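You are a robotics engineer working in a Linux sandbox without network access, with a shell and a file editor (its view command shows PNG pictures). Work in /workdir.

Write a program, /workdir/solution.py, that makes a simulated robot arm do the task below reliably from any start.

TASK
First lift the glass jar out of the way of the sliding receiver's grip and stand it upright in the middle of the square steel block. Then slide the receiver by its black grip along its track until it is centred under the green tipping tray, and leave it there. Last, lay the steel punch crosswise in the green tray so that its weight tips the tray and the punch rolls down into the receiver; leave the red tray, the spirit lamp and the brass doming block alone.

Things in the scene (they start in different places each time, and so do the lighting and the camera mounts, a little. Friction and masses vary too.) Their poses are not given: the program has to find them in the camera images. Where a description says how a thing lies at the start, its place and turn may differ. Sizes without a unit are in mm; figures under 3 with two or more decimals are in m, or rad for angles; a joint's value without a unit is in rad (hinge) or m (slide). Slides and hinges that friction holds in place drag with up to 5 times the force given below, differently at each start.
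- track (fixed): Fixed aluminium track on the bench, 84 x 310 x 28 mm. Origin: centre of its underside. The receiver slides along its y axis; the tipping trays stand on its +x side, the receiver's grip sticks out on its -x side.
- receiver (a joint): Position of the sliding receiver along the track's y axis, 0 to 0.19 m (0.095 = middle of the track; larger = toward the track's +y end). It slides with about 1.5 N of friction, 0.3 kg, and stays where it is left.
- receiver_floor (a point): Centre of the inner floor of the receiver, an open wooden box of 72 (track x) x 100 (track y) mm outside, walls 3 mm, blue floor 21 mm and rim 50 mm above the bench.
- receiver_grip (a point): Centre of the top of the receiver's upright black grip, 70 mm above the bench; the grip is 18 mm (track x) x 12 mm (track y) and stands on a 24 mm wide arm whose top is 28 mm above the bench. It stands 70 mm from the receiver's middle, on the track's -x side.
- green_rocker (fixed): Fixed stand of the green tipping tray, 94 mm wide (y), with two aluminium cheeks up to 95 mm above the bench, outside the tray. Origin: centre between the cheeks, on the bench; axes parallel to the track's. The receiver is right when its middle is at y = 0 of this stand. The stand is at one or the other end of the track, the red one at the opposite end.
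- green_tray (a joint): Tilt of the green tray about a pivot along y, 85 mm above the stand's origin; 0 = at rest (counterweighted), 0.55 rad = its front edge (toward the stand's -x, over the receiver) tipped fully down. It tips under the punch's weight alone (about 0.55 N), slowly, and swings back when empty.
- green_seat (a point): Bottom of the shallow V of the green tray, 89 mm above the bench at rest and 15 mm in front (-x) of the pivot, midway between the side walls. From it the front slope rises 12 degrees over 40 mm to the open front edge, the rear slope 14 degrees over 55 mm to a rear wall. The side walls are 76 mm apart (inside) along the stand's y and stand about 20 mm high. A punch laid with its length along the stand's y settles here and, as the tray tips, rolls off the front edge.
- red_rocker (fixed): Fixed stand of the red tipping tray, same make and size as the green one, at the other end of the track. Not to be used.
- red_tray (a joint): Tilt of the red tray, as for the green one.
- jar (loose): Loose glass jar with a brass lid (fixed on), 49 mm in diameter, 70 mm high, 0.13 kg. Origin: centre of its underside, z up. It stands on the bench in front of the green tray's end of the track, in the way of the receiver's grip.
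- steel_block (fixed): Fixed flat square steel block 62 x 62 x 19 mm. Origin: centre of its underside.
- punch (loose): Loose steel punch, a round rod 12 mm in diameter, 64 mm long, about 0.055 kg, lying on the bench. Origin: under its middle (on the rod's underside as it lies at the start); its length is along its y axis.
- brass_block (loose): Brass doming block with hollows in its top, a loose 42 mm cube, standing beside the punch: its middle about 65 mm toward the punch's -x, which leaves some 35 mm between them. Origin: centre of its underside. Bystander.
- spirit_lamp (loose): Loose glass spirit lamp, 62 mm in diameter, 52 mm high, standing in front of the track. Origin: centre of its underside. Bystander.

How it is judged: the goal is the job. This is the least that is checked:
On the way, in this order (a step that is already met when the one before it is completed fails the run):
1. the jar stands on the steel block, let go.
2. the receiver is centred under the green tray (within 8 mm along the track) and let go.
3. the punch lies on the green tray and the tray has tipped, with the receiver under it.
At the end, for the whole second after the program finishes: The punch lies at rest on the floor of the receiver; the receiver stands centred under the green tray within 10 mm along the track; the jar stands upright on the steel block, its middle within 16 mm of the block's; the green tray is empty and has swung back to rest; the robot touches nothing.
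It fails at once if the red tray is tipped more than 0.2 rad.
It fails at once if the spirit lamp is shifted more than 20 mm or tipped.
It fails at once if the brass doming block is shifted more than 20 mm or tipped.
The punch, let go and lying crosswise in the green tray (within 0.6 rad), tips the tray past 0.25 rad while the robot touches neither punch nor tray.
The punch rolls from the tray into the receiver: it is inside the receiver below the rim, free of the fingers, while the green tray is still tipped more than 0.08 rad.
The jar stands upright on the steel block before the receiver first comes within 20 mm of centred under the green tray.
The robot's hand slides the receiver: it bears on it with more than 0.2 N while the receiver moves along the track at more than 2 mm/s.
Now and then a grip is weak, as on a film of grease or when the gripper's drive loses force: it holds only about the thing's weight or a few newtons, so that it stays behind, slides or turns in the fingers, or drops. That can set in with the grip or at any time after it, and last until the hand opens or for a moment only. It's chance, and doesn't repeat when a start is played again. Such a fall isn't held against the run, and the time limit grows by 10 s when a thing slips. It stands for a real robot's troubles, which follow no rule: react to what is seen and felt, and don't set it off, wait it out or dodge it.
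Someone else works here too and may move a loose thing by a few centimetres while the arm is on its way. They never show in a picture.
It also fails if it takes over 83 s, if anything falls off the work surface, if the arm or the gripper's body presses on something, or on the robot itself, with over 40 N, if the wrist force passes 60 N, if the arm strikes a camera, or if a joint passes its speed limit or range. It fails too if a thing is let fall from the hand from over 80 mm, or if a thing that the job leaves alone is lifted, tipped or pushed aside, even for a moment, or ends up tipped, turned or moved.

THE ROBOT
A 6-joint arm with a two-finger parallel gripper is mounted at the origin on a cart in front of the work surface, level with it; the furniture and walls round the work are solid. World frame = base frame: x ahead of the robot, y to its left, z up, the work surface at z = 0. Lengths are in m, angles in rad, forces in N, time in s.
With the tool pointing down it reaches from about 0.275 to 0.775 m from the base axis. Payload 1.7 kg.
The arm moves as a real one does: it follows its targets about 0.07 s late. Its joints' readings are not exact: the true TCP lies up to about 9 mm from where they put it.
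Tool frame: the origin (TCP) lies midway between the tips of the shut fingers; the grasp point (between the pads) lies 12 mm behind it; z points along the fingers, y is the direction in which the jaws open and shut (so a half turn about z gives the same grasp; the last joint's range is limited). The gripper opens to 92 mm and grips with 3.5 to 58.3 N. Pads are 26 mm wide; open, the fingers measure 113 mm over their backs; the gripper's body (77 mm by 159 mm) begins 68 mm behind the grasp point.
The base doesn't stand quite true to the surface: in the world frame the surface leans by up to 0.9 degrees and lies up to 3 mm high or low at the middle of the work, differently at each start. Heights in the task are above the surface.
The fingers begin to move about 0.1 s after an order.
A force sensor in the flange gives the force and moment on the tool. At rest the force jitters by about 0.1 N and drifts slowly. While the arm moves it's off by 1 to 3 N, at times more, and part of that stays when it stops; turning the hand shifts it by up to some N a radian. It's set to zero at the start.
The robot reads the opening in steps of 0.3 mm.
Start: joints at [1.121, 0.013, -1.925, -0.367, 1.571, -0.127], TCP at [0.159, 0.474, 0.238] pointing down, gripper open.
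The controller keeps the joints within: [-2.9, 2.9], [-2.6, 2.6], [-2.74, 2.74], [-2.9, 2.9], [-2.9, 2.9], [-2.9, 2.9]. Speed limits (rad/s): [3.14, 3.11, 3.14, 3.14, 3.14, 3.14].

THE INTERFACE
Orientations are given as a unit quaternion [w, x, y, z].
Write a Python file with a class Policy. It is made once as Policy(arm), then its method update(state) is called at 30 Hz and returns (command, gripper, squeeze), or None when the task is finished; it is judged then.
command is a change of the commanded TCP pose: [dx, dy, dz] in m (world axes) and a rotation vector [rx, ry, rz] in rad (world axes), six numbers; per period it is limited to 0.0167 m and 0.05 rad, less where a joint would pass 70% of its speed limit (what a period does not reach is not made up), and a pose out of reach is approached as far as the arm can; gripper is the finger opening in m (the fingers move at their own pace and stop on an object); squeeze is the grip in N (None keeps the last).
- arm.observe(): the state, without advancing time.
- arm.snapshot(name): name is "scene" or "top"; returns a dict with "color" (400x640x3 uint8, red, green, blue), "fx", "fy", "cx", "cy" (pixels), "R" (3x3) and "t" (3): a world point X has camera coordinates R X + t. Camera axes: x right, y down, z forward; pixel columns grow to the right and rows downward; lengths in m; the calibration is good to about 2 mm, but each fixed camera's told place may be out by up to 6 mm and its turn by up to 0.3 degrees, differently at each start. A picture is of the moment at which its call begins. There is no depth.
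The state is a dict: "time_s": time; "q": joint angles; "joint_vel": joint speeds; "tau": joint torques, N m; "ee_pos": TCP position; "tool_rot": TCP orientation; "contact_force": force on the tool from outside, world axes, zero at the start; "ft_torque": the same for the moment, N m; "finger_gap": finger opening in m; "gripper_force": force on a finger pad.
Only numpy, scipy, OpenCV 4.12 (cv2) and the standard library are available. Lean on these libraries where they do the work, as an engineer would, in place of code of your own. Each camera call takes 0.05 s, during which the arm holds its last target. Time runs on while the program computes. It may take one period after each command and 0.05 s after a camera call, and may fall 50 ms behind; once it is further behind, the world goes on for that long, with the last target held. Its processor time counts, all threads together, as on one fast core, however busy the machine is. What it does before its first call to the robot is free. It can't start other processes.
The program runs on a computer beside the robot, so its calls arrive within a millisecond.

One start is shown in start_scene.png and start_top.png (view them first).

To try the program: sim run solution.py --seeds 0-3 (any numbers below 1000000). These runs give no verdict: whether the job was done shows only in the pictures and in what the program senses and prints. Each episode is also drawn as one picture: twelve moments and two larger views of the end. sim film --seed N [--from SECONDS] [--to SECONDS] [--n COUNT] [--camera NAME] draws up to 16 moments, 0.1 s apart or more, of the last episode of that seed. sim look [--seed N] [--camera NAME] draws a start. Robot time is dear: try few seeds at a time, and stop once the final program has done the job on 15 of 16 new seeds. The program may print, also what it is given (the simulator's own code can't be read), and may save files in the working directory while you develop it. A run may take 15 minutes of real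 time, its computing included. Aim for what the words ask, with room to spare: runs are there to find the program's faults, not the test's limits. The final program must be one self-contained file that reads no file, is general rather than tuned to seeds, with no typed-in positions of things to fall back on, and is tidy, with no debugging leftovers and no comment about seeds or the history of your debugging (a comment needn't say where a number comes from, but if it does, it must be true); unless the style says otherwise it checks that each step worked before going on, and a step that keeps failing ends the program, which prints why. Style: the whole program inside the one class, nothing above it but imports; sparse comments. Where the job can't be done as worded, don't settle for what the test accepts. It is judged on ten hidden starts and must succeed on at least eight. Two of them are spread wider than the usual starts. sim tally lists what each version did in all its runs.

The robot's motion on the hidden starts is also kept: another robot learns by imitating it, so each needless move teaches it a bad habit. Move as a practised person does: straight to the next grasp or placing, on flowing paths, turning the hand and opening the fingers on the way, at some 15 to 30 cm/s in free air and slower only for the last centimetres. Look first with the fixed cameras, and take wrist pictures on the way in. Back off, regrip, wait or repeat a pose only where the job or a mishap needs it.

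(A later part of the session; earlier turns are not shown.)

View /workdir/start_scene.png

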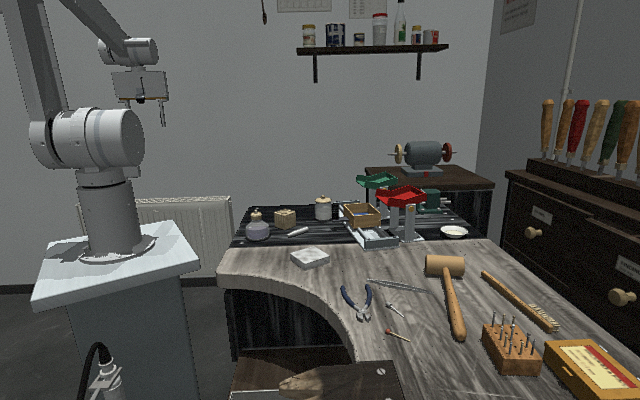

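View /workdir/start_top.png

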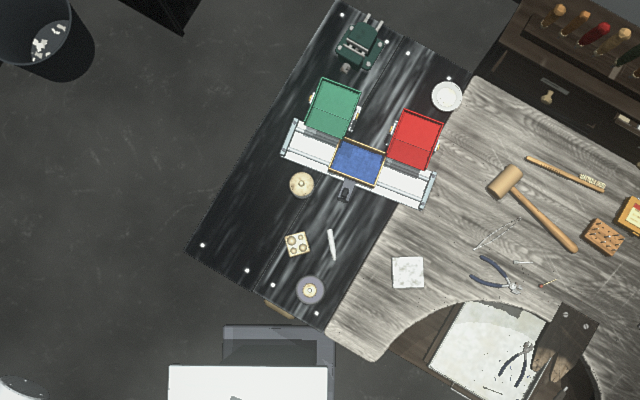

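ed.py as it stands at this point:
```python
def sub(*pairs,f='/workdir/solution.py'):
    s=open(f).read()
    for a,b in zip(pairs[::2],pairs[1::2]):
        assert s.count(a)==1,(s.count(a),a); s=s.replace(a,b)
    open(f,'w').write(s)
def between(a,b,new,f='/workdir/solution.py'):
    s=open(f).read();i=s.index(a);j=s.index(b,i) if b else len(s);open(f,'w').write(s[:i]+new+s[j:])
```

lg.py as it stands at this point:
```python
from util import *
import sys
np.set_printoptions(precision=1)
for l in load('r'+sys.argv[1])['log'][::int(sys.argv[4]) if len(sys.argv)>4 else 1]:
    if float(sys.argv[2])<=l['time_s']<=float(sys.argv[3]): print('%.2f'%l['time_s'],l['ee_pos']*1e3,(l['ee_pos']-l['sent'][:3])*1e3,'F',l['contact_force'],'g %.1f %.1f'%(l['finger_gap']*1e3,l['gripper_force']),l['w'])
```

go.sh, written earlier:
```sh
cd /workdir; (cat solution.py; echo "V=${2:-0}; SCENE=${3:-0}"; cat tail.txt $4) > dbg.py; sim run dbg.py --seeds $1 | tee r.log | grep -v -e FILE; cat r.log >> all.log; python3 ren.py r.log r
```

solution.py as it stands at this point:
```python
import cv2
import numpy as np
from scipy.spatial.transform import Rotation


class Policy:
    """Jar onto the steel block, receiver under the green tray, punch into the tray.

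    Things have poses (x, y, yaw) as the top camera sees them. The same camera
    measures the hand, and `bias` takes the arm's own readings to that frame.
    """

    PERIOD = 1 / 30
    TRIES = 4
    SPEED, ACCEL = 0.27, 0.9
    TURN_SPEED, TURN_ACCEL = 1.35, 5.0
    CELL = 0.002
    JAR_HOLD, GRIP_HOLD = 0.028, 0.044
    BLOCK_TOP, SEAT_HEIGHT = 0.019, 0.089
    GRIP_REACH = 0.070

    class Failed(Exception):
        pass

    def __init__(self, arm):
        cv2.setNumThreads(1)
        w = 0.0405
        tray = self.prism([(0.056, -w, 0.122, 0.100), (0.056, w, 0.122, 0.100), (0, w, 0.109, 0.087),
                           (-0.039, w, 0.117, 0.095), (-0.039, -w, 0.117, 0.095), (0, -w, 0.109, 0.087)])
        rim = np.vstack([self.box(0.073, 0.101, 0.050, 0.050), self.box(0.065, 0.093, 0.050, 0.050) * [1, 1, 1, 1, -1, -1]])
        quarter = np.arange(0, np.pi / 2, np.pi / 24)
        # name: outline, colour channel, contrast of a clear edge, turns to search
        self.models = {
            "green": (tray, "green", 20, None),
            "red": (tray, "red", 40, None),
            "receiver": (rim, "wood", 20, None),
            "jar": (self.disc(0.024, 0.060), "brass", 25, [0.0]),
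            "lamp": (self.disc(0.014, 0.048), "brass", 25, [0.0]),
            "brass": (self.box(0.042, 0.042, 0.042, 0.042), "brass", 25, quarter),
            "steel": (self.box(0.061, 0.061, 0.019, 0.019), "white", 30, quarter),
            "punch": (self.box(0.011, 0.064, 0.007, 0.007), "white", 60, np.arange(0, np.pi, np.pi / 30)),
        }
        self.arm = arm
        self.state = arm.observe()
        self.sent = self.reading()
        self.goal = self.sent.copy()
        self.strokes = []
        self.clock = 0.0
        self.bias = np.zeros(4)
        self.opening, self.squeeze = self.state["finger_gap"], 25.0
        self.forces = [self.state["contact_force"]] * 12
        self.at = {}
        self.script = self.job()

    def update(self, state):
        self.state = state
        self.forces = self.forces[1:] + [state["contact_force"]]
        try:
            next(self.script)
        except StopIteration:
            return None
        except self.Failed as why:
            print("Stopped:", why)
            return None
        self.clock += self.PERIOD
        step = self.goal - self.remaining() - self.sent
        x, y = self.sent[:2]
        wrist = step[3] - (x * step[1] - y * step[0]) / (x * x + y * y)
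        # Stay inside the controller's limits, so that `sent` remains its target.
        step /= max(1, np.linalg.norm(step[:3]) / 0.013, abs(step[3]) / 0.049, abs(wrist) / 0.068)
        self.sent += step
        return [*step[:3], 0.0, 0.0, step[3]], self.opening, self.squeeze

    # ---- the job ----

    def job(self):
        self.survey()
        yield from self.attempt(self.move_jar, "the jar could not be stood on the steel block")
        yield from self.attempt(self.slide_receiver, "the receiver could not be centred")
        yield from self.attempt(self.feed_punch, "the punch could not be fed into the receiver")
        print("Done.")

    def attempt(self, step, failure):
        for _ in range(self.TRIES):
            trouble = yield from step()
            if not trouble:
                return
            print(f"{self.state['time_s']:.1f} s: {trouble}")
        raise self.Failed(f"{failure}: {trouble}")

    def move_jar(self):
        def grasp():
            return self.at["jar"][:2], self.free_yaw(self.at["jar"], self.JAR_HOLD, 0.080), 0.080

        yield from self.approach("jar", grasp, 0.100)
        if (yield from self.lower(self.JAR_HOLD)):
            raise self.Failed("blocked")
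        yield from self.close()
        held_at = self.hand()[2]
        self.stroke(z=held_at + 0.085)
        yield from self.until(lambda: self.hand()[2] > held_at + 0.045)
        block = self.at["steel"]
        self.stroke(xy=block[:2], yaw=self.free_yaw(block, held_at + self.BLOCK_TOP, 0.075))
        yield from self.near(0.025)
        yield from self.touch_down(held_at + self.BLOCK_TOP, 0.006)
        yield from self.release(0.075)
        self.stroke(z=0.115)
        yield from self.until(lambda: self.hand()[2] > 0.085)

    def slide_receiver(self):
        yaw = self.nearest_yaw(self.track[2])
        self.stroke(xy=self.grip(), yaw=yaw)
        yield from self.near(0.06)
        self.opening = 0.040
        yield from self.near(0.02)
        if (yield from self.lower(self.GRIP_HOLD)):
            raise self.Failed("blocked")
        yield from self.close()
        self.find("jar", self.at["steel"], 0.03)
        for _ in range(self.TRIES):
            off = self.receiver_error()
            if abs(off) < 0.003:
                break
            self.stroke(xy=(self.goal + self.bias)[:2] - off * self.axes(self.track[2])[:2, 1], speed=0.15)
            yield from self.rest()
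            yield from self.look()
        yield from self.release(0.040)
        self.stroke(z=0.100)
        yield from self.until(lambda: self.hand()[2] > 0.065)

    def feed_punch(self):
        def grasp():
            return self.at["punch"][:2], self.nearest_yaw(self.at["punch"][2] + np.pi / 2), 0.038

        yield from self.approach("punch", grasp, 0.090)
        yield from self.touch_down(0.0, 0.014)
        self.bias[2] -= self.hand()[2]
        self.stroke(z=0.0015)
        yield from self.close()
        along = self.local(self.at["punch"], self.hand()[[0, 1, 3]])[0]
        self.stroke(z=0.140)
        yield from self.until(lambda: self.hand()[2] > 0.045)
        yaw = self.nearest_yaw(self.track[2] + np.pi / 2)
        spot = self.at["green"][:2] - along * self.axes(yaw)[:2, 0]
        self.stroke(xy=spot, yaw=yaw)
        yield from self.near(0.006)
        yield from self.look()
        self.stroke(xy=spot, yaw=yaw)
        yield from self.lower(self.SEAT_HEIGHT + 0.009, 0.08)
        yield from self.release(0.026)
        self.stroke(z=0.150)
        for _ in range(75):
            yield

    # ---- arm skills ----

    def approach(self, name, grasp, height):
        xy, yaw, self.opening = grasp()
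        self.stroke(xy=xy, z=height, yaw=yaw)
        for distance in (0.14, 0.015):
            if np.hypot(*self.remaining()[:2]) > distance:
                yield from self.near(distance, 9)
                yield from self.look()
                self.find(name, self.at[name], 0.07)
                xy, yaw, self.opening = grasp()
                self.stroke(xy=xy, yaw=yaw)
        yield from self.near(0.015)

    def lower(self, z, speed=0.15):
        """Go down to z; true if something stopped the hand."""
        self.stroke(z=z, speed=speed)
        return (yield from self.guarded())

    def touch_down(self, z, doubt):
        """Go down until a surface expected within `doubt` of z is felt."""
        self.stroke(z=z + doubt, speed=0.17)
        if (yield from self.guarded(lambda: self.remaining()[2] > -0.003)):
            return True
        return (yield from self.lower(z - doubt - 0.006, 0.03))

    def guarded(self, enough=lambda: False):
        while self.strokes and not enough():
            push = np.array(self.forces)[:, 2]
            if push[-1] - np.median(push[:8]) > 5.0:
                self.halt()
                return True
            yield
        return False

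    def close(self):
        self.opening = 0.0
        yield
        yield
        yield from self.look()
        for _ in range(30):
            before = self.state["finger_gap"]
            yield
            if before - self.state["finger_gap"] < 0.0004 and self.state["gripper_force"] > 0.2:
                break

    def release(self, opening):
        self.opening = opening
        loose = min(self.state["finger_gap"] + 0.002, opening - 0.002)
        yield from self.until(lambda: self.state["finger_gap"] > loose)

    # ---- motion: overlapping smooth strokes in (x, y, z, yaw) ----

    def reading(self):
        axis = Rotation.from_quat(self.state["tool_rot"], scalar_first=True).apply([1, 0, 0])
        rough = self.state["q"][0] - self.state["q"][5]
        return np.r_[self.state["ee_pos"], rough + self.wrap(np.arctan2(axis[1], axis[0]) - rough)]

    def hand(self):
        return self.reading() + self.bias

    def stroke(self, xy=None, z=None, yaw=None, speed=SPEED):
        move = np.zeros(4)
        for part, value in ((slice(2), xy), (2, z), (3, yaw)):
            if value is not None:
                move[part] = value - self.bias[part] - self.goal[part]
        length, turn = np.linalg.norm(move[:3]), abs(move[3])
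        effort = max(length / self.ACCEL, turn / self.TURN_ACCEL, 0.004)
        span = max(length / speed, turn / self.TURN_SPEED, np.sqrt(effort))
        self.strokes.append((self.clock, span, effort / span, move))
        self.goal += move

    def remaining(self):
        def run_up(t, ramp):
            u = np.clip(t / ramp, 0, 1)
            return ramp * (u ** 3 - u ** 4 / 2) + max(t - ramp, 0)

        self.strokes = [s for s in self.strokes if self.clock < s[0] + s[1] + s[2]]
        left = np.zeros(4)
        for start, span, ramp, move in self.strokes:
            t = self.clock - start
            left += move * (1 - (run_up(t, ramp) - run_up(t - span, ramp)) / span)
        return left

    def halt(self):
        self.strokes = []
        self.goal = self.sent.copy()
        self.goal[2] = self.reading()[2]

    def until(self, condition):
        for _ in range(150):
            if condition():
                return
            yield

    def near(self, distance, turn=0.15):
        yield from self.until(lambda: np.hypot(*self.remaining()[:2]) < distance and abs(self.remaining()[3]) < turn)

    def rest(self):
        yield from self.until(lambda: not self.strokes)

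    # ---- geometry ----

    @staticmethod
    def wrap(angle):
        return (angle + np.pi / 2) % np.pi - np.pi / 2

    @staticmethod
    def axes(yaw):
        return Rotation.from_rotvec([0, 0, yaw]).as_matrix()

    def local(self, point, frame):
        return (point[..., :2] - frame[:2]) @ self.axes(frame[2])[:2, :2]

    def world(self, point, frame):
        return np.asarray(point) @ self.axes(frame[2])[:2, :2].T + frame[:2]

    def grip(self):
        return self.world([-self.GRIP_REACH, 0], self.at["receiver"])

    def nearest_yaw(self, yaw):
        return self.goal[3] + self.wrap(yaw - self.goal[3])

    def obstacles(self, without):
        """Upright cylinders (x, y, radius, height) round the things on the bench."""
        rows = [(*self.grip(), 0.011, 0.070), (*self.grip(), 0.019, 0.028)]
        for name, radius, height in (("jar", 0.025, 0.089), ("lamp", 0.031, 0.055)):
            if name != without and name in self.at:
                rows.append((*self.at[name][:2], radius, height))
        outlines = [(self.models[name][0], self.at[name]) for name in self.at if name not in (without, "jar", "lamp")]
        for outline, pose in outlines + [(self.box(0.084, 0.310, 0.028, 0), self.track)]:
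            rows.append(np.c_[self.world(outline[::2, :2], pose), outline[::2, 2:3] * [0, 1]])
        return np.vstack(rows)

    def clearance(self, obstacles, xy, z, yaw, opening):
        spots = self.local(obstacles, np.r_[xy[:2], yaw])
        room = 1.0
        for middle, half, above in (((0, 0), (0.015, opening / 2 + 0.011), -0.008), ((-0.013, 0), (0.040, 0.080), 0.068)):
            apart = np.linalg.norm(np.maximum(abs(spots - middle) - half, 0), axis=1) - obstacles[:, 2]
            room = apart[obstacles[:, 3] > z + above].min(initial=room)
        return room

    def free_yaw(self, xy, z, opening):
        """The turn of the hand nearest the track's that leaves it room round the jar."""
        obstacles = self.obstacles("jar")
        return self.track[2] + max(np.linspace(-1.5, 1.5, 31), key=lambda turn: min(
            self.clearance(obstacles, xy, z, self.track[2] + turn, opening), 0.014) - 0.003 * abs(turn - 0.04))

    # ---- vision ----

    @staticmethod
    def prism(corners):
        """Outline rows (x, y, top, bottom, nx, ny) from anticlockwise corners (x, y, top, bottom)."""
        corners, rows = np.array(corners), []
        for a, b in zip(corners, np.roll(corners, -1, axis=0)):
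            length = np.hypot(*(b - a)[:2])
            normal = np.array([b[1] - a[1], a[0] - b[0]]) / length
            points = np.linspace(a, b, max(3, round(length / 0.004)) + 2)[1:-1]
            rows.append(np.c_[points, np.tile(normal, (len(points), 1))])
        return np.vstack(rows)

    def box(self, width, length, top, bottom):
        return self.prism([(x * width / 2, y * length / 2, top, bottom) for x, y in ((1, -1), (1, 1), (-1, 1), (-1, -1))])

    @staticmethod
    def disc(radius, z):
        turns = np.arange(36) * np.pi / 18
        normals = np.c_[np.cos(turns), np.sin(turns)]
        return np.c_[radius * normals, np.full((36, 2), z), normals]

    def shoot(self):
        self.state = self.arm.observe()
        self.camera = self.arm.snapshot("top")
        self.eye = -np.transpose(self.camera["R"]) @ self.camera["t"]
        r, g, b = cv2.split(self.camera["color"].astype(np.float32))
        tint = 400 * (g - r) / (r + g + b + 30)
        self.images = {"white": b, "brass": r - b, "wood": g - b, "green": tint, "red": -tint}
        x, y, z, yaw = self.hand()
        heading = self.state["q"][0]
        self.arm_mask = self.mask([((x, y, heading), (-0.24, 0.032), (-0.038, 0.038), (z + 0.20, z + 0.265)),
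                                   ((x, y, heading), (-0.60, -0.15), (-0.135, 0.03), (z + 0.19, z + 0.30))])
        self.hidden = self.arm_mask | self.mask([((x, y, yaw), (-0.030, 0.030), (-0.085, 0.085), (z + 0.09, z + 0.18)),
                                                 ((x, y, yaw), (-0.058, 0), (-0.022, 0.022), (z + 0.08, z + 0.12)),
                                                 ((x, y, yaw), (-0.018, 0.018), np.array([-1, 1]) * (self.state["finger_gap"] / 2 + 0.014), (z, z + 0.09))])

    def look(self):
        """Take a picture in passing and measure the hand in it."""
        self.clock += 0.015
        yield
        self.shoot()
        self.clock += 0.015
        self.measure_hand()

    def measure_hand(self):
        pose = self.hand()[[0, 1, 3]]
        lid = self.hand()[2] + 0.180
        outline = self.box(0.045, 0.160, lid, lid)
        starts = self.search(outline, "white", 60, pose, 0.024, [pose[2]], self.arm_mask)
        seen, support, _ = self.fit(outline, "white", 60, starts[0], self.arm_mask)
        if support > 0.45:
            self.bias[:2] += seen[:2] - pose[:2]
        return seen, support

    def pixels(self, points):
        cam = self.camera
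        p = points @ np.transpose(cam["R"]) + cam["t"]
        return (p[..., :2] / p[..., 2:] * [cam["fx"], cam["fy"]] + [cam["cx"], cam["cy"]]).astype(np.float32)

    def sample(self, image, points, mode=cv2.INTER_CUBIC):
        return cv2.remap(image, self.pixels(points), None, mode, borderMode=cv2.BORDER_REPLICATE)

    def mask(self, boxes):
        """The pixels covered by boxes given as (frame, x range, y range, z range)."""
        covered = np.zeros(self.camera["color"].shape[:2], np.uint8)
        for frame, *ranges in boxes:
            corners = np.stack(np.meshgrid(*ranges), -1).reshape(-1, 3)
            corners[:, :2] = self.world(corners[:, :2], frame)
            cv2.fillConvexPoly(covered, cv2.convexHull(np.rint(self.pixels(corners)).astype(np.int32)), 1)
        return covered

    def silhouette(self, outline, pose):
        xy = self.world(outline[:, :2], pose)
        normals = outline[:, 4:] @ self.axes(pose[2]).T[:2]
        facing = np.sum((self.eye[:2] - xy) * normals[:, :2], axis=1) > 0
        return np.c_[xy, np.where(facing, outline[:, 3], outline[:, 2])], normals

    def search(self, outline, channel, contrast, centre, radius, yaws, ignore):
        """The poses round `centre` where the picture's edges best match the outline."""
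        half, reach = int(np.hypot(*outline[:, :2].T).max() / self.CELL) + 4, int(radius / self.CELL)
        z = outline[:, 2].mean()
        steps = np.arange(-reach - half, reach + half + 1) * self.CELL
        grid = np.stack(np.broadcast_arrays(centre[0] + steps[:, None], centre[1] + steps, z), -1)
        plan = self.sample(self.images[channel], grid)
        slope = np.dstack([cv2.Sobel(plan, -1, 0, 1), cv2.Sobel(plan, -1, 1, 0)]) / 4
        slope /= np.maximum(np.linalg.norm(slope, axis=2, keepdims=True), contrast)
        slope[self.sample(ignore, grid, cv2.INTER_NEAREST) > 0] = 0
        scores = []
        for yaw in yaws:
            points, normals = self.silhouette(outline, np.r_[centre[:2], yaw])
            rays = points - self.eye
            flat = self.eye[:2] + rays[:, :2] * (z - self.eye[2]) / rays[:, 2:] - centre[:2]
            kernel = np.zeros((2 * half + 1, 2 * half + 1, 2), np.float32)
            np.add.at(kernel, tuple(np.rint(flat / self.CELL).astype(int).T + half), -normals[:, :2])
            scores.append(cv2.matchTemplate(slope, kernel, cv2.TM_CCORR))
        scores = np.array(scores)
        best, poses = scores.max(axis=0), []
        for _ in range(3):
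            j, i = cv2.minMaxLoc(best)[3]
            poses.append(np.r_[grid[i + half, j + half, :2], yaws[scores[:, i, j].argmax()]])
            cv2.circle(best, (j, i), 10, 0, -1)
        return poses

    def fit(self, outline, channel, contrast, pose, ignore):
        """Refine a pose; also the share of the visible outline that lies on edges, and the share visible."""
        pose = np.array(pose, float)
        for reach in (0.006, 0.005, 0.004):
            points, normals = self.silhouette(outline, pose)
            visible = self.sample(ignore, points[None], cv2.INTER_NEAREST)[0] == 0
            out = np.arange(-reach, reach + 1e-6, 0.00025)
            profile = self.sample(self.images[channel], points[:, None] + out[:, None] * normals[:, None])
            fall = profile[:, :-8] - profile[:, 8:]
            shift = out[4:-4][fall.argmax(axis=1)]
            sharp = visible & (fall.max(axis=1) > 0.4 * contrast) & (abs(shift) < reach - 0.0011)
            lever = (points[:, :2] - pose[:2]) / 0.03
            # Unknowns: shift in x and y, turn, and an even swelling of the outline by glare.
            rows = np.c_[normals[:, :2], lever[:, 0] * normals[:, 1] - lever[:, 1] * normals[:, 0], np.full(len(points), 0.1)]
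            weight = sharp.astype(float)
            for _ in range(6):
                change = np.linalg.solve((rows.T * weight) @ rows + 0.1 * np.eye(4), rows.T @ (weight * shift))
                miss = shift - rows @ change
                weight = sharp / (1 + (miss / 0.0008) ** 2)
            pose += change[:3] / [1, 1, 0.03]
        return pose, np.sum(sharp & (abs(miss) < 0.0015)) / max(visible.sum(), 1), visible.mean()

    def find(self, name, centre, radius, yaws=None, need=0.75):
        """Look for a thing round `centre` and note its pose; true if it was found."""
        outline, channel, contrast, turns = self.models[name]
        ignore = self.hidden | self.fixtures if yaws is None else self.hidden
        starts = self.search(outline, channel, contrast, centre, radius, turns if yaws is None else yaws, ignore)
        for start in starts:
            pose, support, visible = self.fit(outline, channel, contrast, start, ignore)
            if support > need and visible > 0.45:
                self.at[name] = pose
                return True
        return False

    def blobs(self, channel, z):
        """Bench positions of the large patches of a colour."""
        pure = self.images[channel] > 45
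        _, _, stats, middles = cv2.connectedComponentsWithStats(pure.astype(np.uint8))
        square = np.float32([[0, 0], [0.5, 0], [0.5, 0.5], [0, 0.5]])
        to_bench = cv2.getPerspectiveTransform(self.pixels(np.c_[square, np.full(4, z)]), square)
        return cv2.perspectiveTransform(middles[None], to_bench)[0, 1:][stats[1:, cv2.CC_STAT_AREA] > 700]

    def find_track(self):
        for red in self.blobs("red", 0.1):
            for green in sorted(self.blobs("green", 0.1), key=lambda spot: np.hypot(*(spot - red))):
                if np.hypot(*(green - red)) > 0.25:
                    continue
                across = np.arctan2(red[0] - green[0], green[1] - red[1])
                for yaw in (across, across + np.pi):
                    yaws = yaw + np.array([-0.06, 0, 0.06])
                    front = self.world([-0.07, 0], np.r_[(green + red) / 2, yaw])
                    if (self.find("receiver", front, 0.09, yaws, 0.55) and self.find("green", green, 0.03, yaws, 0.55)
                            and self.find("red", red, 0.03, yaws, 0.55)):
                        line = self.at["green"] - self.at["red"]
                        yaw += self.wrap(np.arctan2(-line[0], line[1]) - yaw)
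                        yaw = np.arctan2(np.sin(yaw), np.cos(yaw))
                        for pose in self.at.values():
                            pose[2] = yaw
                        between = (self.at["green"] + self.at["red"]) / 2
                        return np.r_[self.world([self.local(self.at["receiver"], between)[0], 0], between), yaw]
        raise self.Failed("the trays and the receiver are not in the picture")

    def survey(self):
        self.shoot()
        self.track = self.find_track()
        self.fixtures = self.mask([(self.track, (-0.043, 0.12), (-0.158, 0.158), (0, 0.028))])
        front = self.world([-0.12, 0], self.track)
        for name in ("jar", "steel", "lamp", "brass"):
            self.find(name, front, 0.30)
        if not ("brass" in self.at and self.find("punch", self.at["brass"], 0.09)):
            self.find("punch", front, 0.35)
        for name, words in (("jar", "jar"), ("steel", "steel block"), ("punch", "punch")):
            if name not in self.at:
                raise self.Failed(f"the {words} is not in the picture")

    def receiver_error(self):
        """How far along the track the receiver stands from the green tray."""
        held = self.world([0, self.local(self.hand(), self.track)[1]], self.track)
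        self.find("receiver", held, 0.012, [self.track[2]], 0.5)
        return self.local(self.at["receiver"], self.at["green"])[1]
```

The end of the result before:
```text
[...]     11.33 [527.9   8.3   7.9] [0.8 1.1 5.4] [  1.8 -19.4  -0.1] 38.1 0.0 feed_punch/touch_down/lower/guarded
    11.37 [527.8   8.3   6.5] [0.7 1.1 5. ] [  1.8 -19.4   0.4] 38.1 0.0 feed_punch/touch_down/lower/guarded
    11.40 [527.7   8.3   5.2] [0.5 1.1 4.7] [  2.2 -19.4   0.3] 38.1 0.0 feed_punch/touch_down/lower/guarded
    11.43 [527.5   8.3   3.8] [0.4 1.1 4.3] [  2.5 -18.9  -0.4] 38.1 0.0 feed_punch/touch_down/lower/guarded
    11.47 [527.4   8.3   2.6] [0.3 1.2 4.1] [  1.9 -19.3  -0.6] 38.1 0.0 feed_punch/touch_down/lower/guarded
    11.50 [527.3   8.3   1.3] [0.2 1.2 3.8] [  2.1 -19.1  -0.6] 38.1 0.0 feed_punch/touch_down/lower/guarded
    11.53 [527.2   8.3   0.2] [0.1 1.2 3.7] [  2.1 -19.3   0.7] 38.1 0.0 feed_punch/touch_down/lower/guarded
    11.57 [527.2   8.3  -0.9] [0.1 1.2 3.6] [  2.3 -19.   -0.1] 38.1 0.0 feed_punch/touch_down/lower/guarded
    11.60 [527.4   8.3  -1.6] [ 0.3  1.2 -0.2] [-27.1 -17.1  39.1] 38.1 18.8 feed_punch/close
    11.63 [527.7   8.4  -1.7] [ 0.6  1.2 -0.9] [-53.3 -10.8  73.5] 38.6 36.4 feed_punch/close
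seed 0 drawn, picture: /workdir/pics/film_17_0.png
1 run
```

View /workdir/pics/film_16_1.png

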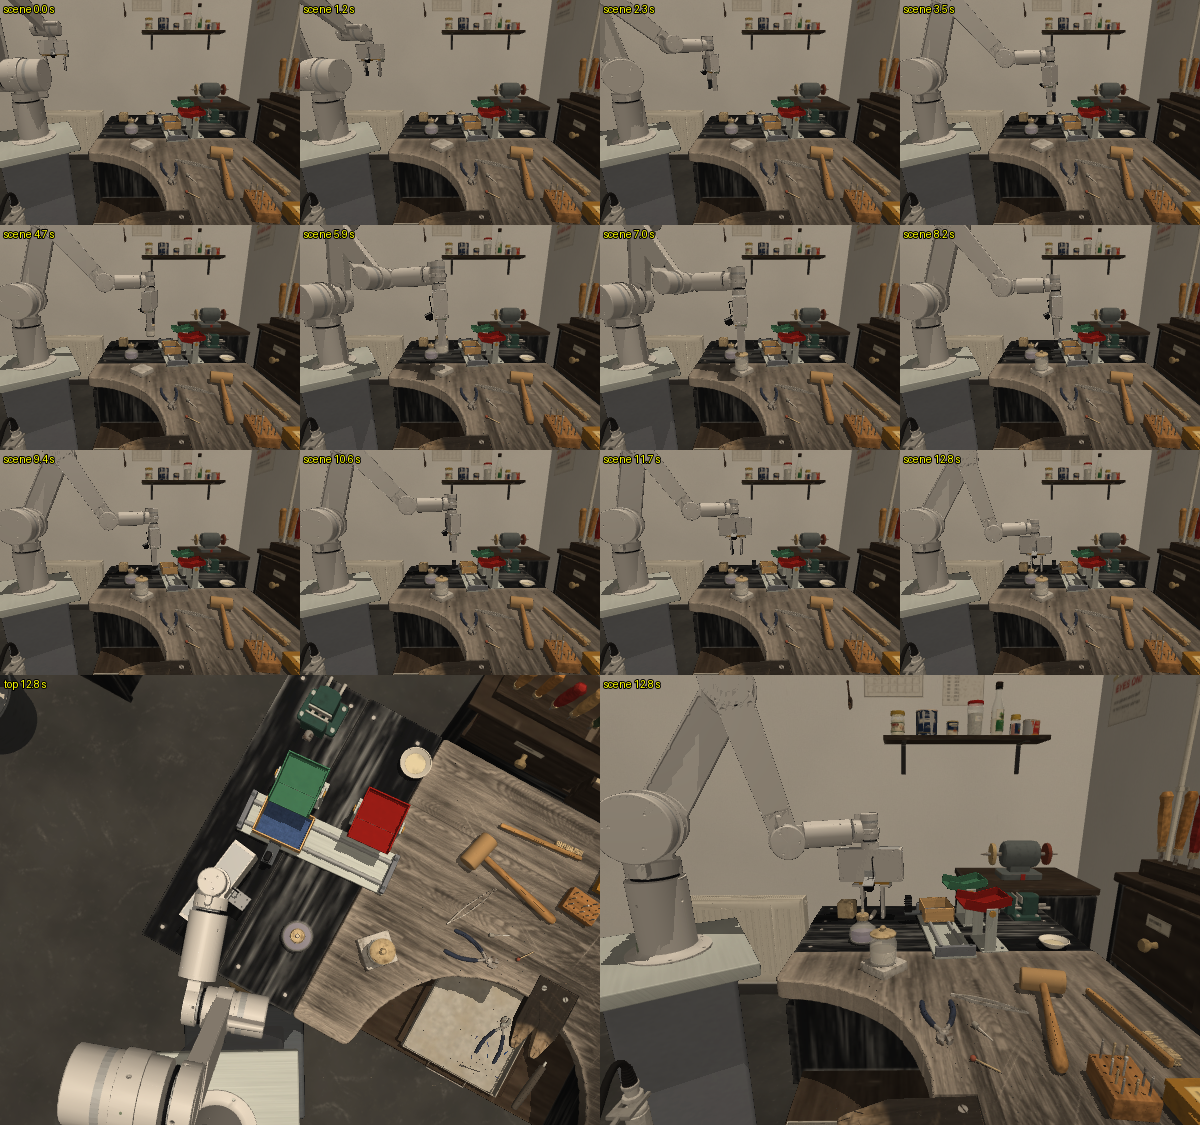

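```bash
cd /workdir; python3 - <<'E'
from ed import *
sub('''        self.opening = 0.040
''','''        self.opening, self.squeeze = 0.040, 7.0
''','''        yield from self.approach("punch", grasp, 0.090)
        yield from self.touch_down(0.0, 0.014)
        self.bias[2] -= self.hand()[2]
        self.stroke(z=0.0015)
''','''        self.squeeze = 16.0
        yield from self.approach("punch", grasp, 0.090)
        yield from self.touch_down(0.0, 0.014, 0.008)
        self.bias[2] -= self.hand()[2]
        self.goal[2] += 0.0025
        yield
        yield
        yield
''','def touch_down(self, z, doubt):','def touch_down(self, z, doubt, creep=0.02):','0.006, 0.03))','0.006, creep))','["finger_gap"], 25.0','["finger_gap"], 16.0')
E
bash go.sh 0-3 1 1; python3 lg.py 0 12.6 17
```

```text
seed 0: ran (19.91 s, 0.38 s of it while the program computed)
  peaks (forces smoothed over 0.04 s; joint_speed as a share of its limit): {'wrist_N': 14.36, 'joint_speed': 0.59}
  printed:
    2.71 hand [415.9   6.5 130.5  -5.2] bias [5.9 1.7 0.  0. ] 0.98
    2.71  find jar True [ 0.  -0.2  0. ]
    3.24 hand [ 468.6 -102.9  106.1 -289.4] bias [6.5 0.4 0.  0. ] 0.96
    3.24  find jar False [0. 0. 0.]
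    4.11 hand [ 479.8 -121.4   27.7 -340.2] bias [ 7.6 -0.2  0.   0. ] 0.83
    8.21 hand [ 462.3 -213.    42.1 -339.1] bias [ 7.7 -1.7  0.   0. ] 0.81
    8.41  find jar True [-104.5 -152.8   -0. ]
    8.41  find receiver True [-1.9  1.  -2.4]
    9.21 hand [ 490.7 -130.    44.8 -339.9] bias [7.1 0.1 0.  0. ] 0.88
    9.21  find receiver True [26.6 82.9  2.3]
    9.97 hand [ 493.  -125.8  104.7 -388.1] bias [4.9 1.1 0.  0. ] 0.92
    9.97  find punch True [-0.1  0.1 -0.2]
    10.64 hand [  530.    -10.4    94.5 -1147.4] bias [6.9 1.5 0.  0. ] 1.0
    10.64  find punch False [0. 0. 0.]
    13.57 hand [  535.1     8.6     1.7 -1277. ] bias [8.3 0.9 1.5 0. ] 0.98
    15.14 hand [  610.5  -169.5   143.7 -1886.1] bias [ 6.4 -1.   1.5  0. ] 1.0
    Done.
seed 1: ran (21.25 s, 0.35 s of it while the program computed)
  peaks (forces smoothed over 0.04 s; joint_speed as a share of its limit): {'wrist_N': 13.92, 'joint_speed': 0.4}
  printed:
    2.62 hand [ 421.4   40.1  132.9 -303.4] bias [-2.3  7.4  0.   0. ] 1.0
    2.62  find jar True [-0.   0.1 -0. ]
    3.18 hand [ 491.1  -78.2  105.9 -690.4] bias [-1.6  6.6  0.   0. ] 0.98
    3.18  find jar False [0. 0. 0.]
    4.05 hand [ 500.7  -92.9   27.7 -744.4] bias [-0.4  6.4  0.   0. ] 1.0
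    8.68 hand [ 477.7 -173.8   42.4 -444.6] bias [-0.4  5.3  0.   0. ] 0.9
    8.88  find jar True [-166.3 -217.4    0. ]
    8.88  find receiver True [-0.   0.2 -4.7]
    9.62 hand [ 510.4 -103.6   44.7 -447.8] bias [-0.5  7.   0.   0. ] 1.0
    9.62  find receiver True [28.1 71.1 -0.1]
    9.88 hand [ 511.3 -101.6   44.8 -450.3] bias [-0.5  7.   0.   0. ] 1.0
    9.88  find receiver True [1. 2. 3.]
    11.48 hand [464.6 -34.6  92.  677.9] bias [-0.9  6.9  0.   0. ] 0.95
    11.48  find punch False [0. 0. 0.]
    14.85 hand [454.  -20.9   2.2 913.9] bias [-1.5  6.5  4.9  0. ] 1.0
    16.48 hand [ 621.6 -154.4  143.3 1118.8] bias [-3.5  1.9  4.9  0. ] 0.82
    Done.
seed 2: ran (20.92 s, 0.32 s of it while the program computed)
  peaks (forces smoothed over 0.04 s; joint_speed as a share of its limit): {'wrist_N': 22.98, 'joint_speed': 0.38}
  printed:
    2.55 hand [ 407.9   34.8  132.3 -195.6] bias [6.2 3.6 0.  0. ] 0.96
    2.55  find jar True [-0.1 -0.4 -0. ]
    3.12 hand [ 465.1  -82.7  105.3 -561.9] bias [6.8 2.6 0.  0. ] 1.0
    3.12  find jar False [0. 0. 0.]
    3.98 hand [ 475.   -98.3   27.7 -612.1] bias [8.5 1.3 0.  0. ] 1.0
    8.48 hand [ 464.2 -180.    42.2 -311.2] bias [ 8.9 -0.4  0.   0. ] 0.9
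    8.68  find jar True [-127.6 -193.8   -0. ]
    8.68  find receiver True [-3.4  1.3 10.3]
    9.42 hand [ 486.1 -108.9   45.  -316.4] bias [8.2 1.8 0.  0. ] 1.0
    9.42  find receiver True [ 21.4  70.3 -10.9]
    10.22 hand [ 487.5 -103.1  104.7 -249.9] bias [5.8 1.9 0.  0. ] 0.91
    10.22  find punch True [-0.1 -0.1  0.2]
    11.28 hand [ 475.2   22.5   91.5 1074.6] bias [8.5 2.1 0.  0. ] 1.0
    11.28  find punch False [0. 0. 0.]
    14.48 hand [ 470.4   39.2    2.1 1247. ] bias [8.1 2.5 3.5 0. ] 1.0
    16.15 hand [ 606.  -136.4  143.2 1259.5] bias [7.4 2.  3.5 0. ] 1.0
    Done.
seed 3: ran (22.06 s, 0.36 s of it while the program computed)
  peaks (forces smoothed over 0.04 s; joint_speed as a share of its limit): {'wrist_N': 20.07, 'joint_speed': 0.47}
  printed:
    2.69 hand [412.5   2.1 131.2  38.4] bias [ 2.  -2.7  0.   0. ] 1.0
    2.69  find jar True [-0.1  0.   0. ]
    3.26 hand [ 473.3 -109.4  105.3 -253.9] bias [ 3.  -3.8  0.   0. ] 0.89
    3.26  find jar False [0. 0. 0.]
    4.12 hand [ 482.3 -125.5   27.7 -295.4] bias [ 4.1 -4.8  0.   0. ] 0.83
    9.03 hand [ 470.4 -225.4   41.7 -294.3] bias [ 4.5 -6.3  0.   0. ] 0.62
    9.22  find jar True [-159.3 -189.8    0. ]
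    9.22  find receiver True [ -2.4   1.6 -50. ]
    10.09 hand [ 497.3 -136.1   44.3 -299.7] bias [ 4.1 -3.9  0.   0. ] 0.95
    10.09  find receiver True [24.4 87.5 51.4]
    10.39 hand [ 498.3 -132.8   44.3 -302. ] bias [ 4.1 -3.7  0.   0. ] 0.95
    10.39  find receiver True [ 0.9  3.2 -3.5]
    11.29 hand [ 485.7 -102.    98.3 -233. ] bias [ 3.7 -3.8  0.   0. ] 1.0
    11.29  find punch True [ 0.   0.  -1.5]
    11.82 hand [429.9   9.3  91.3  23.4] bias [ 3.1 -3.2  0.   0. ] 1.0
    11.82  find punch False [0. 0. 0.]
    15.43 hand [422.2  24.1   2.5  65.2] bias [ 2.5 -4.5  6.8  0. ] 1.0
    17.29 hand [ 618.7 -162.4  143.  1246.4] bias [ 2.3 -2.8  6.8  0. ] 0.9
    Done.
seed 0 drawn, picture: /workdir/pics/film_21_0.png
seed 1 drawn, picture: /workdir/pics/film_21_1.png
seed 2 drawn, picture: /workdir/pics/film_21_2.png
seed 3 drawn, picture: /workdir/pics/film_21_3.png
4 run
12.61 [526.6   7.8   4.6] [0.1 0.4 1.3] F [  2.5 -19.1   0.2] g 38.1 0.0 feed_punch/touch_down/lower/guarded
12.64 [526.6   7.8   4.4] [0.1 0.4 1.3] F [  2.4 -19.    0.4] g 38.1 0.0 feed_punch/touch_down/lower/guarded
12.68 [526.6   7.8   4.1] [0.1 0.4 1.3] F [  2.3 -19.2  -0.1] g 38.1 0.0 feed_punch/touch_down/lower/guarded
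12.71 [526.6   7.8   3.8] [0.1 0.4 1.3] F [  2.5 -19.1   0.2] g 38.1 0.0 feed_punch/touch_down/lower/guarded
12.74 [526.6   7.8   3.6] [0.1 0.4 1.3] F [  2.5 -19.2   0.4] g 38.1 0.0 feed_punch/touch_down/lower/guarded
12.78 [526.6   7.8   3.3] [0.1 0.4 1.3] F [  2.3 -18.8  -0. ] g 38.1 0.0 feed_punch/touch_down/lower/guarded
12.81 [526.6   7.8   3. ] [0.1 0.4 1.3] F [  2.9 -18.3   0.1] g 38.1 0.0 feed_punch/touch_down/lower/guarded
12.84 [526.6   7.8   2.8] [0.1 0.4 1.3] F [  2.5 -19.2   0.3] g 38.1 0.0 feed_punch/touch_down/lower/guarded
12.88 [526.6   7.8   2.5] [0.1 0.4 1.3] F [  2.2 -19.    0.3] g 38.1 0.0 feed_punch/touch_down/lower/guarded
12.91 [526.6   7.8   2.2] [0.1 0.4 1.3] F [  2.3 -19.5   0.1] g 38.1 0.0 feed_punch/touch_down/lower/guarded
12.94 [526.6   7.8   2. ] [0.1 0.4 1.3] F [  2.4 -19.5   0.2] g 38.1 0.0 feed_punch/touch_down/lower/guarded
12.97 [526.6   7.8   1.7] [0.1 0.4 1.3] F [  2.6 -19.4   0.1] g 38.1 0.0 feed_punch/touch_down/lower/guarded
13.01 [526.6   7.8   1.4] [0.1 0.4 1.3] F [  2.8 -19.7   0.4] g 38.1 0.0 feed_punch/touch_down/lower/guarded
13.04 [526.6   7.8   1.2] [0.1 0.4 1.3] F [  2.6 -19.3   0.5] g 38.1 0.0 feed_punch/touch_down/lower/guarded
13.07 [526.6   7.8   0.9] [0.1 0.3 1.3] F [  2.8 -19.3  -0. ] g 38.1 0.0 feed_punch/touch_down/lower/guarded
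13.11 [526.6   7.7   0.6] [0.1 0.3 1.3] F [  2.6 -19.    0.1] g 38.1 0.0 feed_punch/touch_down/lower/guarded
13.14 [526.6   7.8   0.4] [0.1 0.3 1.3] F [  2.6 -19.4   0.3] g 38.1 0.0 feed_punch/touch_down/lower/guarded
13.18 [526.6   7.7   0.1] [0.1 0.3 1.3] F [  2.2 -19.2   0.2] g 38.1 0.0 feed_punch/touch_down/lower/guarded
13.21 [526.6   7.7  -0.2] [0.1 0.3 1.3] F [  2.4 -19.4   0.2] g 38.1 0.0 feed_punch/touch_down/lower/guarded
13.24 [526.6   7.7  -0.4] [0.1 0.3 1.3] F [  2.2 -19.5   0.1] g 38.1 0.0 feed_punch/touch_down/lower/guarded
13.28 [526.6   7.7  -0.7] [0.1 0.3 1.3] F [  2.2 -19.6  -0.4] g 38.1 0.0 feed_punch/touch_down/lower/guarded
13.31 [526.6   7.7  -1. ] [0.1 0.3 1.3] F [  2.2 -19.6  -0. ] g 38.1 0.0 feed_punch/touch_down/lower/guarded
13.34 [526.6   7.8  -1.2] [0.1 0.3 1.3] F [  1.7 -19.3   0.3] g 38.1 0.0 feed_punch/touch_down/lower/guarded
13.38 [526.6   7.7  -1.5] [ 0.1  0.3 -2.5] F [ -0.6 -19.1   5.2] g 38.1 2.6 feed_punch
13.41 [526.7   7.7  -1.5] [ 0.2  0.3 -2.6] F [ -9.5 -18.2  15.4] g 38.1 7.8 feed_punch
13.44 [526.7   7.7  -1.4] [ 0.2  0.3 -2.4] F [ -0.3 -18.2   1.3] g 38.1 0.8 feed_punch
13.47 [526.6   7.7  -0.9] [ 0.2  0.3 -2. ] F [  1.6 -19.2  -0. ] g 38.1 0.0 feed_punch/close
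13.51 [526.6   7.7  -0.5] [ 0.2  0.3 -1.5] F [  1.9 -18.9   0.2] g 38.1 0.0 feed_punch/close
13.54 [526.7   7.7  -0. ] [ 0.2  0.3 -1.1] F [  1.9 -19.    0. ] g 38.1 0.0 feed_punch/close/look
13.57 [526.8   7.7   0.3] [ 0.3  0.3 -0.8] F [  2.3 -19.6  -0.3] g 38.1 0.0 feed_punch/close
13.71 [526.8   7.7   0.7] [ 0.3  0.3 -0.3] F [  2.3 -19.7  -0.2] g 13.4 0.0 feed_punch/close
13.74 [526.8   7.7   0.8] [ 0.4  0.3 -0.2] F [  2.6 -19.6  -1.1] g 11.5 15.9 feed_punch/close
13.78 [526.8   7.7   1. ] [ 0.4  0.3 -0.2] F [  2.3 -19.4  -1. ] g 11.5 15.9 feed_punch/until
13.81 [526.9   7.7   1.1] [ 0.4  0.3 -0.7] F [  2.  -19.3  -0.9] g 11.5 15.9 feed_punch/until
13.84 [526.9   7.7   1.3] [ 0.5  0.3 -2.3] F [  2.3 -19.4  -1.1] g 11.5 15.9 feed_punch/until
13.88 [526.9   7.7   1.5] [ 0.5  0.2 -5.1] F [  2.1 -18.9  -0.9] g 11.5 15.9 feed_punch/until
13.91 [526.8   7.7   2. ] [ 0.3  0.3 -9. ] F [  2.2 -19.3  -1. ] g 11.5 16.0 feed_punch/until
13.94 [526.4   7.7   3.2] [ -0.1   0.3 -13.8] F [  1.4 -19.2  -1.9] g 11.8 8.7 feed_punch/until
13.97 [525.8   7.8   5.4] [ -0.6   0.4 -18.9] F [  1.5 -19.2  -1. ] g 11.8 7.5 feed_punch/until
14.01 [525.2   7.9   9. ] [ -1.2   0.4 -23.7] F [  2.1 -19.3  -2.3] g 11.8 7.3 feed_punch/until
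14.04 [524.7   7.9  14.2] [ -1.7   0.5 -27.3] F [  1.9 -18.8  -2.3] g 11.8 7.2 feed_punch/until
14.07 [524.5   7.9  21. ] [ -2.    0.5 -29.5] F [  2.6 -18.9  -1.9] g 11.8 7.2 feed_punch/until
14.11 [524.5   7.9  29.3] [ -2.    0.5 -30.2] F [  2.1 -18.9  -1.5] g 11.8 7.2 feed_punch/until
14.14 [524.8   7.9  38.7] [ -1.7   0.5 -29.8] F [  2.7 -18.6  -1.8] g 11.8 7.2 feed_punch/until
14.18 [524.8   7.9  48.3] [ -1.7   0.6 -29.2] F [  1.9 -18.6  -0.9] g 11.8 7.2 feed_punch/near/until
14.21 [524.7   7.9  57.9] [ -2.1   1.2 -28.6] F [  2.7 -19.   -0.7] g 11.8 7.2 feed_punch/near/until
14.24 [524.6   7.9  67.4] [ -2.8   2.8 -28.1] F [  2.3 -19.5  -1.2] g 11.8 7.2 feed_punch/near/until
14.28 [524.7   7.9  76.8] [ -3.9   5.6 -27.7] F [  2.2 -19.8  -1.2] g 11.8 7.2 feed_punch/near/until
14.31 [525.    7.8  86.1] [ -5.4   9.5 -27. ] F [  1.8 -18.   -0.7] g 11.8 7.2 feed_punch/near/until
14.34 [525.7   6.8  95.2] [ -7.1  14.  -25.4] F [  1.7 -18.1  -0.9] g 11.8 7.2 feed_punch/near/until
14.38 [526.9   4.5 104.3] [ -8.8  18.5 -22.8] F [  1.5 -18.8  -0.5] g 11.8 7.2 feed_punch/near/until
14.41 [528.8   0.8 113.1] [-10.1  22.4 -18.8] F [  2.  -18.1  -0.9] g 11.8 7.2 feed_punch/near/until
14.44 [531.6  -4.4 121.5] [-10.9  25.4 -13.8] F [  1.3 -17.6  -1.6] g 11.8 7.2 feed_punch/near/until
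14.47 [535.1 -10.9 129. ] [-11.   27.1  -8.4] F [  1.1 -18.4   0.2] g 11.8 7.2 feed_punch/near/until
14.51 [539.  -18.5 135.1] [-10.6  27.8  -3.2] F [  1.1 -18.7   1.4] g 11.8 7.2 feed_punch/near/until
14.54 [543.2 -26.7 139.9] [-10.   27.8   1.4] F [  0.8 -19.4  -0.5] g 11.8 7.2 feed_punch/near/until
14.57 [547.4 -35.3 143.5] [-9.4 27.5  4.9] F [  0.9 -19.7   0.7] g 11.8 7.2 feed_punch/near/until
14.61 [551.3 -43.9 145.5] [-9.  27.2  6.9] F [  0.7 -20.    0.9] g 11.8 7.2 feed_punch/near/until
14.64 [555.  -52.4 146. ] [-8.9 26.9  7.4] F [  0.2 -20.3  -0.4] g 11.8 7.2 feed_punch/near/until
14.68 [558.2 -60.8 145.4] [-9.2 26.8  6.8] F [ -0.1 -19.7  -0.8] g 11.8 7.2 feed_punch/near/until
14.71 [561.3 -69.  144.3] [-9.7 26.9  5.7] F [ -0.8 -19.9  -0.5] g 11.8 7.2 feed_punch/near/until
14.74 [564.4 -77.2 143.2] [-10.2  26.9   4.6] F [ -0.9 -20.3  -1.3] g 11.8 7.2 feed_punch/near/until
14.78 [567.6 -85.4 142.4] [-10.5  27.    3.8] F [ -0.7 -20.1  -0.3] g 11.8 7.2 feed_punch/near/until
14.81 [571.  -93.6 141.9] [-10.7  27.1   3.3] F [ -1.1 -19.1   0.1] g 11.8 7.2 feed_punch/near/until
14.84 [ 574.5 -101.9  141.7] [-10.7  27.1   3.2] F [ -2.5 -19.4  -1.8] g 11.8 7.2 feed_punch/near/until
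14.88 [ 578.1 -110.1  141.8] [-10.7  27.1   3.2] F [ -1.7 -20.6  -1.7] g 11.8 7.2 feed_punch/near/until
14.91 [ 581.8 -118.4  141.9] [-10.5  27.    3.3] F [ -3.2 -20.6  -1.7] g 11.8 7.2 feed_punch/near/until
14.94 [ 585.5 -126.6  142. ] [-10.2  26.6   3.5] F [ -3.2 -20.6  -0.9] g 11.8 7.2 feed_punch/near/until
14.97 [ 589.1 -134.9  142.2] [-9.6 25.2  3.6] F [ -3.2 -19.4  -1.1] g 11.8 7.2 feed_punch/near/until
15.01 [ 592.7 -143.   142.3] [-8.5 22.9  3.7] F [ -3.5 -20.6  -0.9] g 11.8 7.2 feed_punch/near/until
15.04 [ 596.1 -150.8  142.4] [-6.9 19.5  3.8] F [ -4.1 -20.5  -0.9] g 11.8 7.2 feed_punch/near/until
15.07 [ 599.3 -157.8  142.4] [-5.1 15.5  3.8] F [ -3.6 -20.4  -0.2] g 11.8 7.2 feed_punch/near/until
15.11 [ 602.  -163.8  142.3] [-3.4 11.8  3.8] F [ -3.6 -20.5  -0.4] g 11.8 7.2 feed_punch/look
15.14 [ 604.1 -168.6  142.2] [-1.7  7.4  4. ] F [ -4.3 -20.5  -1. ] g 11.8 7.2 feed_punch/lower/guarded
15.28 [ 606.3 -174.6  141.1] [-0.3  0.5  4.5] F [ -4.1 -19.7  -1.1] g 11.8 7.2 feed_punch/lower/guarded
15.31 [ 606.3 -174.6  141.1] [-1.  -0.3  7. ] F [ -4.3 -19.9  -1.1] g 11.8 7.2 feed_punch/lower/guarded
15.34 [ 606.3 -174.6  140.7] [-1.2 -0.4  9.3] F [ -4.5 -19.9  -0.2] g 11.8 7.2 feed_punch/lower/guarded
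15.38 [ 606.3 -174.6  139.4] [-1.2 -0.4 10.7] F [ -4.3 -20.1  -0.5] g 11.8 7.2 feed_punch/lower/guarded
15.41 [ 606.9 -174.9  137.7] [-0.6 -0.6 11.6] F [ -4.4 -20.2   0. ] g 11.8 7.2 feed_punch/lower/guarded
15.44 [ 607.6 -175.2  135.5] [ 0.2 -0.9 12. ] F [ -4.2 -20.    0.2] g 11.8 7.2 feed_punch/lower/guarded
15.47 [ 608.  -175.3  132.5] [ 0.6 -1.1 11.8] F [ -4.1 -20.4  -0.1] g 11.8 7.2 feed_punch/lower/guarded
15.51 [ 608.  -175.3  129. ] [ 0.5 -1.  10.9] F [ -3.9 -20.3  -0.5] g 11.8 7.2 feed_punch/lower/guarded
15.54 [ 607.6 -175.2  125.2] [ 0.2 -0.9  9.8] F [ -4.2 -20.4  -0.5] g 11.8 7.2 feed_punch/lower/guarded
15.57 [ 607.2 -175.   121.6] [-0.2 -0.7  8.8] F [ -4.1 -20.6  -0.2] g 11.8 7.2 feed_punch/lower/guarded
15.61 [ 606.9 -174.9  118.2] [-0.5 -0.6  8.1] F [ -3.8 -19.9  -0.5] g 11.8 7.2 feed_punch/lower/guarded
15.64 [ 606.8 -174.8  115.1] [-0.7 -0.6  7.7] F [ -3.2 -20.1  -1.2] g 11.8 7.2 feed_punch/lower/guarded
15.68 [ 606.8 -174.8  112.3] [-0.7 -0.5  7.5] F [ -3.5 -20.   -0.5] g 11.8 7.2 feed_punch/lower/guarded
15.71 [ 606.8 -174.9  109.7] [-0.6 -0.6  7.6] F [ -3.4 -19.6   0.2] g 11.8 7.2 feed_punch/lower/guarded
15.74 [ 607.  -174.9  107.2] [-0.5 -0.6  7.8] F [ -3.8 -20.   -0.3] g 11.8 7.2 feed_punch/lower/guarded
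15.78 [ 607.1 -174.9  104.7] [-0.4 -0.7  7.4] F [ -4.3 -19.6  -1. ] g 11.8 7.2 feed_punch/lower/guarded
15.81 [ 607.2 -174.9  102.2] [-0.3 -0.6  5.6] F [ -4.3 -20.4  -0.3] g 11.8 7.2 feed_punch/lower/guarded
15.84 [ 607.2 -174.8   99.7] [-0.2 -0.5  3.1] F [ -4.2 -19.7  -0.7] g 11.8 7.2 feed_punch/lower/guarded
15.88 [ 607.1 -174.6   97.3] [-0.4 -0.3  0.8] F [ -3.9 -19.8  -0.8] g 11.8 7.2 feed_punch/release/until
15.91 [ 606.7 -174.3   95.6] [-0.8 -0.  -1. ] F [ -4.2 -19.2  -1.6] g 11.8 7.2 feed_punch/release/until
15.94 [ 606.5 -174.1   94.8] [-1.   0.2 -1.8] F [ -4.  -19.3  -1.5] g 11.8 7.2 feed_punch/release/until
15.97 [ 606.5 -174.    94.8] [-0.9  0.3 -1.7] F [ -4.1 -19.2  -0.4] g 11.8 7.2 feed_punch/release/until
16.01 [ 606.7 -174.    94.9] [-0.8  0.3 -1.8] F [ -4.1 -19.5   0. ] g 14.7 0.0 feed_punch
16.04 [ 606.8 -173.9   95. ] [-0.7  0.3 -2.5] F [ -4.  -20.2  -0. ] g 20.1 0.0 feed_punch
16.07 [ 606.8 -173.9   95. ] [-0.7  0.4 -4.5] F [ -4.2 -19.8   0.2] g 23.0 0.0 feed_punch
16.11 [ 606.8 -173.8   95. ] [-0.7  0.4 -8. ] F [ -4.2 -19.9  -0.7] g 24.7 0.0 feed_punch
16.14 [ 606.8 -173.8   95.4] [ -0.7   0.5 -12.5] F [ -3.6 -19.9  -0.3] g 25.2 0.0 feed_punch
16.18 [ 606.2 -173.6   96.3] [ -1.2   0.7 -17.7] F [ -3.9 -20.1  -1.1] g 25.7 0.0 feed_punch
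16.21 [ 605.4 -173.3   98.4] [ -2.    1.  -22.6] F [ -4.4 -20.3  -2.2] g 25.7 0.0 feed_punch
16.24 [ 604.8 -173.1  102.3] [ -2.6   1.2 -25.9] F [ -4.1 -20.3  -2.1] g 26.0 0.0 feed_punch
16.27 [ 604.7 -173.   108.1] [ -2.8   1.3 -26.7] F [ -3.9 -20.2  -2.1] g 26.0 0.0 feed_punch
16.31 [ 605.  -173.1  115.3] [ -2.5   1.2 -24.9] F [ -4.6 -20.8  -1.2] g 26.0 0.0 feed_punch
16.34 [ 605.6 -173.3  123.4] [ -1.9   1.  -20.9] F [ -3.6 -20.8  -0.8] g 26.0 0.0 feed_punch
16.38 [ 606.4 -173.6  131.6] [ -1.1   0.7 -15.3] F [ -4.4 -20.6  -0.4] g 26.0 0.0 feed_punch
16.41 [ 607.3 -174.   139.1] [-0.2  0.3 -9.1] F [ -4.3 -20.2   0.6] g 26.0 0.0 feed_punch
16.44 [ 608.1 -174.3  145.1] [ 0.7  0.  -3.4] F [ -4.6 -20.5   0.6] g 26.0 0.0 feed_punch
16.48 [ 608.7 -174.5  149.2] [ 1.2 -0.2  0.7] F [ -3.8 -19.4   0.8] g 26.0 0.0 feed_punch
16.51 [ 609.  -174.6  151.3] [ 1.5 -0.3  2.8] F [ -3.8 -19.6   0.6] g 26.0 0.0 feed_punch
16.54 [ 608.8 -174.5  151.6] [ 1.3 -0.2  3. ] F [ -3.9 -20.1   0.2] g 26.0 0.0 feed_punch
16.57 [ 608.5 -174.4  151.2] [ 1.  -0.1  2.7] F [ -4.2 -20.   -0.8] g 26.0 0.0 feed_punch
16.61 [ 608.3 -174.3  151.1] [ 0.9 -0.1  2.5] F [ -3.9 -19.7  -1.4] g 26.0 0.0 feed_punch
16.64 [ 608.3 -174.3  151. ] [ 0.8 -0.   2.5] F [ -4.2 -19.6  -0.3] g 26.0 0.0 feed_punch
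16.68 [ 608.3 -174.3  151. ] [ 0.8 -0.   2.5] F [ -4.  -19.8  -0.4] g 26.0 0.0 feed_punch
16.71 [ 608.2 -174.3  151. ] [ 0.8 -0.   2.4] F [ -3.9 -19.6  -0.4] g 26.0 0.0 feed_punch
16.74 [ 608.2 -174.3  150.9] [ 0.7 -0.   2.3] F [ -4.1 -19.9  -0.5] g 26.0 0.0 feed_punch
16.77 [ 608.1 -174.3  150.6] [0.7 0.  2.1] F [ -4.1 -19.8  -0.6] g 26.0 0.0 feed_punch
16.81 [ 608.1 -174.2  150.4] [0.6 0.  1.9] F [ -4.3 -19.6  -0.8] g 26.0 0.0 feed_punch
16.84 [ 608.  -174.2  150.2] [0.6 0.1 1.6] F [ -3.6 -19.8  -0.6] g 26.0 0.0 feed_punch
16.88 [ 608.  -174.2  150. ] [0.5 0.1 1.4] F [ -3.7 -19.8  -0.4] g 26.0 0.0 feed_punch
16.91 [ 607.9 -174.2  149.8] [0.5 0.1 1.3] F [ -3.6 -20.3  -0.3] g 26.0 0.0 feed_punch
16.94 [ 607.9 -174.2  149.7] [0.4 0.1 1.2] F [ -4.2 -20.3  -0.5] g 26.0 0.0 feed_punch
16.98 [ 607.9 -174.2  149.6] [0.4 0.1 1.1] F [ -4.  -20.3  -0.4] g 26.0 0.0 feed_punch
```

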